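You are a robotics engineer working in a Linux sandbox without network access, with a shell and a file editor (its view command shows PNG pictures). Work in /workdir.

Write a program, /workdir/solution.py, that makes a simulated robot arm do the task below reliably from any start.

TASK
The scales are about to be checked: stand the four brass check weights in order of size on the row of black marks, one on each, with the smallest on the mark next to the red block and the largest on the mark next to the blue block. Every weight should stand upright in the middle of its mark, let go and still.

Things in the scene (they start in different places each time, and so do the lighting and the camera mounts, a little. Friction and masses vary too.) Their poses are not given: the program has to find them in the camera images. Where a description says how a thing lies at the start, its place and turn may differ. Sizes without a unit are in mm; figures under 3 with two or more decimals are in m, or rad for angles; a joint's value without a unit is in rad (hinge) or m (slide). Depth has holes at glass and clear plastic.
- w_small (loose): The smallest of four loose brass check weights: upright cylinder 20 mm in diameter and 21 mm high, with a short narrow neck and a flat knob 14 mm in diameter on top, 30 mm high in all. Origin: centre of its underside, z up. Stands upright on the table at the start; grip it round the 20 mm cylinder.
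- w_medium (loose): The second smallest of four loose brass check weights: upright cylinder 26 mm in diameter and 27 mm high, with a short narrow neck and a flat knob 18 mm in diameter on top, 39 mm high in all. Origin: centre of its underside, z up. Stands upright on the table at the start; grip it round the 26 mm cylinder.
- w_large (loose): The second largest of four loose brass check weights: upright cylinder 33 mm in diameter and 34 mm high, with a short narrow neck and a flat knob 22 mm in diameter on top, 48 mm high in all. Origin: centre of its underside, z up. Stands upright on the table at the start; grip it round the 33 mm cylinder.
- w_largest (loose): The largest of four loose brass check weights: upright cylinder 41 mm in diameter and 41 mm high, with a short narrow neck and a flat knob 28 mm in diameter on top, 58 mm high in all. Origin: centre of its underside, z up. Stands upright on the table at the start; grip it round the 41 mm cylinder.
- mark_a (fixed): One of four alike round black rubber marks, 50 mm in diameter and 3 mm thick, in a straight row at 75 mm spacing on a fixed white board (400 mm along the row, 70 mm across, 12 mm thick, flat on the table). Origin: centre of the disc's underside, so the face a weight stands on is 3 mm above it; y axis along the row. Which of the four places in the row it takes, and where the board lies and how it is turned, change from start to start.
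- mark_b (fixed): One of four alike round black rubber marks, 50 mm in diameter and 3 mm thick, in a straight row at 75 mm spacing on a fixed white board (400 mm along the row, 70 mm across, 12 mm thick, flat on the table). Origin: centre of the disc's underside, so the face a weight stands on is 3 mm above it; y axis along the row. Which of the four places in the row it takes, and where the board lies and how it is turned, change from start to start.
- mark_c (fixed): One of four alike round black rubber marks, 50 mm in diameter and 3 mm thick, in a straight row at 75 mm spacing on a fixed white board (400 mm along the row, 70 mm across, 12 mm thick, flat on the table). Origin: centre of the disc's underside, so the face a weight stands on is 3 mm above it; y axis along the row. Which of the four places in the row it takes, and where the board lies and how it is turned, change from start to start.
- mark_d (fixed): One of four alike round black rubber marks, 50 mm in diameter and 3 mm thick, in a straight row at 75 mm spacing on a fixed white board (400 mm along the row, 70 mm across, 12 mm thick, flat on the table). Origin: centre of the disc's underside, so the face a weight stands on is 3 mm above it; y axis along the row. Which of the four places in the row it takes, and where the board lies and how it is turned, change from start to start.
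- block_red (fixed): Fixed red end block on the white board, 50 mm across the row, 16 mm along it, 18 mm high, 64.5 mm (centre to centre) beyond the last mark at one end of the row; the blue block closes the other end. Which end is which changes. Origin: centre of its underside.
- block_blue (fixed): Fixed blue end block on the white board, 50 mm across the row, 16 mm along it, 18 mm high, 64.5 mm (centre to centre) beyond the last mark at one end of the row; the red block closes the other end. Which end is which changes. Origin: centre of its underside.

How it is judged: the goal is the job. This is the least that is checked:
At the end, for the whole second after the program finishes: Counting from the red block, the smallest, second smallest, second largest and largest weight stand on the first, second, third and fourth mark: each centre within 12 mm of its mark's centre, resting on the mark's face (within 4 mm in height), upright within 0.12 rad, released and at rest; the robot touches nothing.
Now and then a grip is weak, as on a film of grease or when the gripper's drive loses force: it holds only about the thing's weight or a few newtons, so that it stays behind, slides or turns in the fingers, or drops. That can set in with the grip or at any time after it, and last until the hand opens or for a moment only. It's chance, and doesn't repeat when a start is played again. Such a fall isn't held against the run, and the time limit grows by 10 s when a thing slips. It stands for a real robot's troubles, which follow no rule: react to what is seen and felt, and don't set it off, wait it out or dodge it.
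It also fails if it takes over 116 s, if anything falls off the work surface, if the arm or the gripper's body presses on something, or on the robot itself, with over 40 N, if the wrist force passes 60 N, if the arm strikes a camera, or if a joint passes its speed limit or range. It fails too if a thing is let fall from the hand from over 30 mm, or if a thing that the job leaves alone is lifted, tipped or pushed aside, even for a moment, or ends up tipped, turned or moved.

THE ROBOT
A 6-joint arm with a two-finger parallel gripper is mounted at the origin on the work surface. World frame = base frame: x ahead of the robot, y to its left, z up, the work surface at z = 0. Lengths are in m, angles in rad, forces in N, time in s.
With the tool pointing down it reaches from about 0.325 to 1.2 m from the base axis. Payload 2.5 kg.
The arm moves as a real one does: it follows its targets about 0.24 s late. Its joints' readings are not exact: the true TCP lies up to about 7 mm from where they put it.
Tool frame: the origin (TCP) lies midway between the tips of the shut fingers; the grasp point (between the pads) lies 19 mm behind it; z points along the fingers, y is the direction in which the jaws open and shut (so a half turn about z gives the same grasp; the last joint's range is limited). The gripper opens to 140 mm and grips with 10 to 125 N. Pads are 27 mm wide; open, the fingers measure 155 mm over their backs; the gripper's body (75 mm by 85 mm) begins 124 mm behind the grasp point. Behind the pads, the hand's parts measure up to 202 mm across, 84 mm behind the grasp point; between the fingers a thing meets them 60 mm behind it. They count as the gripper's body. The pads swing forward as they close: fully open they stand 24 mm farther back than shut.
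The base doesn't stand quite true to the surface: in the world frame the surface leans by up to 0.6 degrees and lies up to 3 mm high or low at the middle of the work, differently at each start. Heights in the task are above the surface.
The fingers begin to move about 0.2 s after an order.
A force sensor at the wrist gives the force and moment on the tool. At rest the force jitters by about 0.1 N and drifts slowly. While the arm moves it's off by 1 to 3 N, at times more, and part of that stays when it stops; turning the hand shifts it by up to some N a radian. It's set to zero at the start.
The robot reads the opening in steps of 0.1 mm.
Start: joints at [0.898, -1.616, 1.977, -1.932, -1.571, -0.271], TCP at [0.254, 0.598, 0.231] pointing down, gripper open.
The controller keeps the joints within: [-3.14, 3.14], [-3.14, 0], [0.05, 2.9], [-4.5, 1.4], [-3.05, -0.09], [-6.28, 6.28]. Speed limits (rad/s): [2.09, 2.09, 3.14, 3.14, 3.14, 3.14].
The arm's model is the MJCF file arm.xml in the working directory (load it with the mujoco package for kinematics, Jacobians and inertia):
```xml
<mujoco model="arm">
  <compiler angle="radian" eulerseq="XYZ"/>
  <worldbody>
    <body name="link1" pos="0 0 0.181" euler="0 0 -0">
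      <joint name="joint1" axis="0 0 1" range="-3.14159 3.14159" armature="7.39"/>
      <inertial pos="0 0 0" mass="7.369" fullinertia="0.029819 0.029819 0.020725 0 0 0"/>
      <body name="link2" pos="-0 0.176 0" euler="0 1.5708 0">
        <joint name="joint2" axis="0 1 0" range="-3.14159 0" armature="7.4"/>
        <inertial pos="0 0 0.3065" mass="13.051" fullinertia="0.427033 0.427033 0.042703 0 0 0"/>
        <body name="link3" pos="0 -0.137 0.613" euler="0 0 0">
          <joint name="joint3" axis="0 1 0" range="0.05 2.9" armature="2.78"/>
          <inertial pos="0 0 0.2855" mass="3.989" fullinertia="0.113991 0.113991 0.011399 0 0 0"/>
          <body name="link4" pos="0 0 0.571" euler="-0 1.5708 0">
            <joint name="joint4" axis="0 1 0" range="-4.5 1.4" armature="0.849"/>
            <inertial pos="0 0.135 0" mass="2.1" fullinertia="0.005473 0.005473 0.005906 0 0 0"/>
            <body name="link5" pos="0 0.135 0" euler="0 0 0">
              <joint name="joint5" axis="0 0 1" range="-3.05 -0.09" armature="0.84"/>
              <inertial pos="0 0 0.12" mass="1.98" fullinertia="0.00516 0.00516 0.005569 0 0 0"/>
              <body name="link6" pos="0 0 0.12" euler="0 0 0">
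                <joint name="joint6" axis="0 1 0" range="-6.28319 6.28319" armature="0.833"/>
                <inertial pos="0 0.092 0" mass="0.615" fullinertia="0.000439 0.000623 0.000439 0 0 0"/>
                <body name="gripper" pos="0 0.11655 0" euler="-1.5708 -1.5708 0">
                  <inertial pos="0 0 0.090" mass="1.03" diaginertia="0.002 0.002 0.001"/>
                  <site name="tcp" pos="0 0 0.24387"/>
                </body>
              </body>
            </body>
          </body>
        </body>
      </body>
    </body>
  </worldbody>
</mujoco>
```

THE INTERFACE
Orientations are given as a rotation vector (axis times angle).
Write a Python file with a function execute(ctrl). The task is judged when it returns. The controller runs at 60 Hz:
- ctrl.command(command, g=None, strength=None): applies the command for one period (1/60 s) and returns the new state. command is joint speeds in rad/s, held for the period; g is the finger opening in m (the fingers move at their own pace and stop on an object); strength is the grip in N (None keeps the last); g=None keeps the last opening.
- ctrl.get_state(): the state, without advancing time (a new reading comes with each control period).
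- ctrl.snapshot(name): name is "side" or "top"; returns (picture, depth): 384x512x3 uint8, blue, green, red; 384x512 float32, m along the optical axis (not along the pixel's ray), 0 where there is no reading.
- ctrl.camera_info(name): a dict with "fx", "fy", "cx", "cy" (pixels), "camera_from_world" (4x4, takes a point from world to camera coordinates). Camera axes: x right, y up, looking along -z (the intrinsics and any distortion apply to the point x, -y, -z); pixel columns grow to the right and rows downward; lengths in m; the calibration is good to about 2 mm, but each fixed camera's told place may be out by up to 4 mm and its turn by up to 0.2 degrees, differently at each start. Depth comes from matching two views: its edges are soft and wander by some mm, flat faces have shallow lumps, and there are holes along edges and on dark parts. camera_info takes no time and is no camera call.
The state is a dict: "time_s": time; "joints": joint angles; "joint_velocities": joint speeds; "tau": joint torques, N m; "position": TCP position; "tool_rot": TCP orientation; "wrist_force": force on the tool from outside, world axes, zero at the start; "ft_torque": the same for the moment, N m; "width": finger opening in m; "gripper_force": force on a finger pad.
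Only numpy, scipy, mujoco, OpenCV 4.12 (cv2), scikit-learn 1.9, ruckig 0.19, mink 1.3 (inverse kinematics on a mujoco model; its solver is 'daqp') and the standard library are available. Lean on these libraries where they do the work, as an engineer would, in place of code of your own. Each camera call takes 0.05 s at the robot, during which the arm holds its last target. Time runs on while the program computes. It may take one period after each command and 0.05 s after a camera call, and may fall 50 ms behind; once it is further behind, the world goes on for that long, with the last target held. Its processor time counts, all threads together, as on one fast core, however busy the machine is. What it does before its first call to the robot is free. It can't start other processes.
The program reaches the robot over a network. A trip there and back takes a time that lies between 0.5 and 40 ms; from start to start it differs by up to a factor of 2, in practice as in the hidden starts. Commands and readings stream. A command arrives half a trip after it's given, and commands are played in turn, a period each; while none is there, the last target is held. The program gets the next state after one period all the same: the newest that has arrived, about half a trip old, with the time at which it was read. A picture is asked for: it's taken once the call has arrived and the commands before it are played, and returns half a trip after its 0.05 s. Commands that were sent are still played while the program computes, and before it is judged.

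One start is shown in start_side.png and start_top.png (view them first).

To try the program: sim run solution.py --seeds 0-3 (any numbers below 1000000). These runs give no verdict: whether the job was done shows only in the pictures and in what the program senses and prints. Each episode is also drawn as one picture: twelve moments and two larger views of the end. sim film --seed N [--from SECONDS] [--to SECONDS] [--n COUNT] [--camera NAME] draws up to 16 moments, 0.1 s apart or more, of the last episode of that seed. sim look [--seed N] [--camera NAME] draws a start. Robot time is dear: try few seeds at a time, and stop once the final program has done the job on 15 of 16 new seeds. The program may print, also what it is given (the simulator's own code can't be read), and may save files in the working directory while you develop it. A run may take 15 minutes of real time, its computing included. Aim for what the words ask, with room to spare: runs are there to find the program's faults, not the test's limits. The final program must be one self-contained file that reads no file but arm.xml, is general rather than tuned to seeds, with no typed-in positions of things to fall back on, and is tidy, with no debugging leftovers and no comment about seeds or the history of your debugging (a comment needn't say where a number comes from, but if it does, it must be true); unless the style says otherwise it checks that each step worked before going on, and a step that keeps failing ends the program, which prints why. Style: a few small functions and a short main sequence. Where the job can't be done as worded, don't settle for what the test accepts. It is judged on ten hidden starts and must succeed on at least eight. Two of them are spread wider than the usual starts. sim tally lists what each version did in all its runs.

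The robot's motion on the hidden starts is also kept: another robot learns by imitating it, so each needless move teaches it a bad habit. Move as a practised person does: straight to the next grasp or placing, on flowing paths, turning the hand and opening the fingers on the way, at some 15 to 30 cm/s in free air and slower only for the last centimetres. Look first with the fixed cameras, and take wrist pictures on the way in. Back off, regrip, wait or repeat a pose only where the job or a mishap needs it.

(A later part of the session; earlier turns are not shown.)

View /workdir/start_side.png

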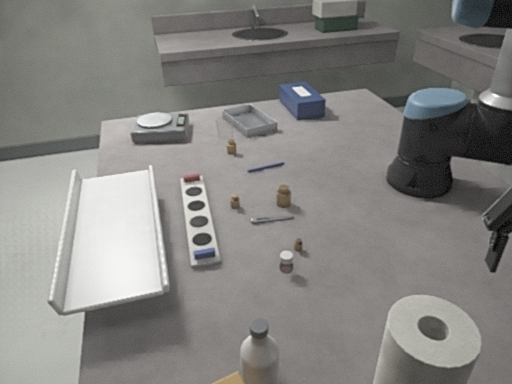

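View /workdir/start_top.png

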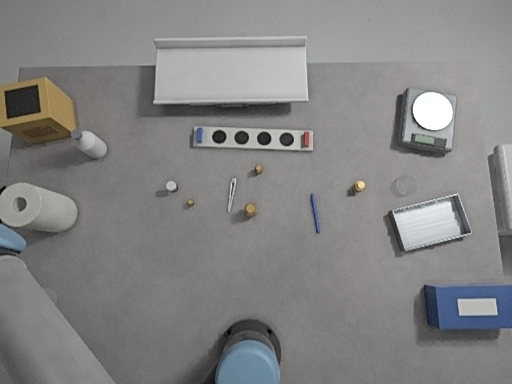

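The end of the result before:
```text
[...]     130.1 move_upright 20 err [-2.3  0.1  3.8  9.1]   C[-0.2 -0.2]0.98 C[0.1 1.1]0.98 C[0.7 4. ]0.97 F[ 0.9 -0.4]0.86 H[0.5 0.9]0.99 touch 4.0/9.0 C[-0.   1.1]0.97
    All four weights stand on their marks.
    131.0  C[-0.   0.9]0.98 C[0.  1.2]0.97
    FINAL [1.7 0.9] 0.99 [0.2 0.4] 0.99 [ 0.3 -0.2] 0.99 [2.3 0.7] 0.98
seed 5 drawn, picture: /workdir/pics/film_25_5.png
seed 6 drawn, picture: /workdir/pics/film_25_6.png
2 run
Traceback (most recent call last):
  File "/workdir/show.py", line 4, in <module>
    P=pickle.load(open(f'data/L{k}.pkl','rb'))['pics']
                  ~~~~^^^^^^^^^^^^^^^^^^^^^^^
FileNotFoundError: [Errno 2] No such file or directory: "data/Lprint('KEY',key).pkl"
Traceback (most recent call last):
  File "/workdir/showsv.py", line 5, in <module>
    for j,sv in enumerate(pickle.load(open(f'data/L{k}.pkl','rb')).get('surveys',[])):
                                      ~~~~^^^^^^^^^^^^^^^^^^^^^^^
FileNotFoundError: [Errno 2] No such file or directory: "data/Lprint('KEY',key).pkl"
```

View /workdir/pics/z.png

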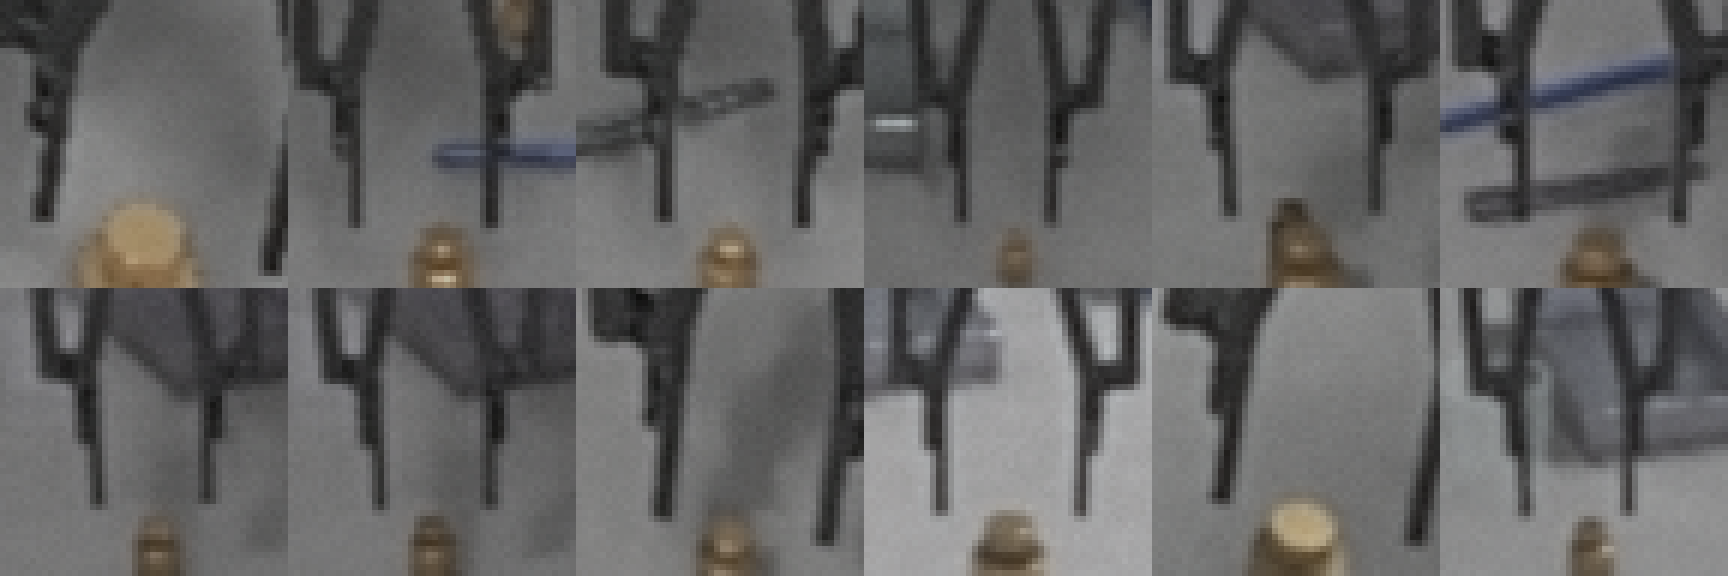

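```bash
cd /workdir; python -c "
import pickle,numpy as np
np.set_printoptions(suppress=True,precision=2,linewidth=200)
A=np.array(pickle.load(open('data/L10836986.pkl','rb'))['st']); A[:,1:7]*=1e3; A[:,10]*=1e3
print(A[-30:])"; ls -la data/L*; sim film --seed 5 --from 4.3 --to 5.1 --n 9 --camera side;  sim film --seed 6 --from 17 --to 20.5 --n 12 --camera side
```

```text
[[  4.6  508.91 225.37  66.22 464.8  275.13  66.08   1.23   1.13  -5.55  40.07  16.19]
 [  4.62 511.93 222.03  65.94 467.69 271.95  66.24   0.75   1.65  -5.75  40.07  16.19]
 [  4.63 514.95 218.7   65.63 470.63 268.74  66.37   1.73   0.92  -6.24  40.07  16.19]
 [  4.65 517.96 215.36  65.32 473.55 265.52  66.4    1.49   1.64  -6.05  40.07  16.19]
 [  4.67 520.98 212.02  64.99 476.46 262.28  66.46   0.83   0.55  -6.35  40.07  16.19]
 [  4.68 524.   208.68  64.65 479.41 259.03  66.5    0.54   0.14  -6.16  40.07  16.19]
 [  4.7  527.01 205.34  64.3  482.37 255.76  66.49   0.19   0.5   -5.48  40.07  16.19]
 [  4.72 530.03 202.    63.93 485.33 252.5   66.46  -0.63   1.2   -4.3   40.07  16.19]
 [  4.73 533.04 198.66  63.57 488.29 249.22  66.41  -0.27   2.44  -4.5   40.07  16.19]
 [  4.75 536.06 195.32  63.19 491.29 245.94  66.33  -0.22   2.83  -4.6   40.07  16.19]
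 [  4.77 539.08 191.98  62.82 494.26 242.64  66.21  -2.01   0.59  -5.15  40.07  16.19]
 [  4.78 542.09 188.64  62.44 497.24 239.35  66.07  -3.06  -0.95  -5.45  40.07  16.19]
 [  4.8  545.11 185.31  62.07 500.24 236.05  65.92  -1.51   0.44  -7.28  40.07  16.19]
 [  4.82 548.13 181.97  61.69 503.23 232.73  65.73  -1.02   0.98  -7.98  40.07  16.19]
 [  4.83 551.14 178.63  61.32 506.23 229.42  65.53  -1.12   0.65  -6.32  40.07  16.19]
 [  4.85 554.15 175.29  60.96 509.23 226.11  65.31  -2.78   2.08  -6.12  40.07  16.19]
 [  4.87 557.14 171.99  60.6  512.23 222.8   65.07  -2.35   1.45  -5.29  40.07  16.19]
 [  4.88 560.09 168.72  60.25 515.22 219.47  64.81  -1.97   2.58  -6.46  40.07  16.19]
 [  4.9  562.98 165.53  59.91 518.23 216.15  64.54  -0.8    2.29  -6.41  40.07  16.19]
 [  4.92 565.79 162.42  59.59 521.23 212.82  64.26  -0.45   1.19  -7.54  40.07  16.19]
 [  4.93 568.5  159.41  59.28 524.23 209.5   63.97  -1.2    1.35  -6.22  40.07  16.19]
 [  4.95 571.1  156.54  58.98 527.23 206.18  63.66  -1.97   1.07  -1.89  42.34   0.  ]
 [  4.97 573.56 153.81  58.71 530.33 202.85  63.42  -2.04   1.29  -1.59  43.63   0.  ]
 [  4.98 575.87 151.25  58.44 533.45 199.53  63.2   -1.46   0.73  -0.44  43.96   0.  ]
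 [  5.   578.01 148.89  58.23 536.55 196.21  62.96  -1.62   0.88  -1.85  44.17   0.  ]
 [  5.02 579.97 146.72  58.01 539.59 192.91  62.7   -0.32   1.25  -1.49  44.17   0.  ]
 [  5.03 581.73 144.76  57.82 542.6  189.62  62.41   0.57   1.32  -0.39  44.17   0.  ]
 [  5.05 583.32 143.01  57.66 545.37 186.4   62.03   3.43   6.53   5.18  44.17   3.6 ]
 [  5.07 584.71 141.47  57.51 547.92 183.28  61.5  -12.31   4.68  15.17  44.17  10.26]
 [  5.08 585.92 140.13  57.41 550.64 180.17  61.22 -31.79   8.8   46.71  44.28  29.05]]
-rw-r--r-- 1 agent agent 42787473 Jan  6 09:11 data/L10701479.pkl
-rw-r--r-- 1 agent agent   710777 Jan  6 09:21 data/L10836986.pkl
-rw-r--r-- 1 agent agent  6610755 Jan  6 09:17 data/L10909954.pkl
-rw-r--r-- 1 agent agent 67108864 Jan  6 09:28 data/L10917153.pkl
-rw-r--r-- 1 agent agent 50241676 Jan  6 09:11 data/L10930518.pkl
-rw-r--r-- 1 agent agent 15057331 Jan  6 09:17 data/L10987347.pkl
-rw-r--r-- 1 agent agent  6128170 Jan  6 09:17 data/L10989399.pkl
picture: /workdir/pics/part_0_5.png
picture: /workdir/pics/part_1_6.png
```

View /workdir/pics/part_0_5.png

View /workdir/pics/part_1_6.png

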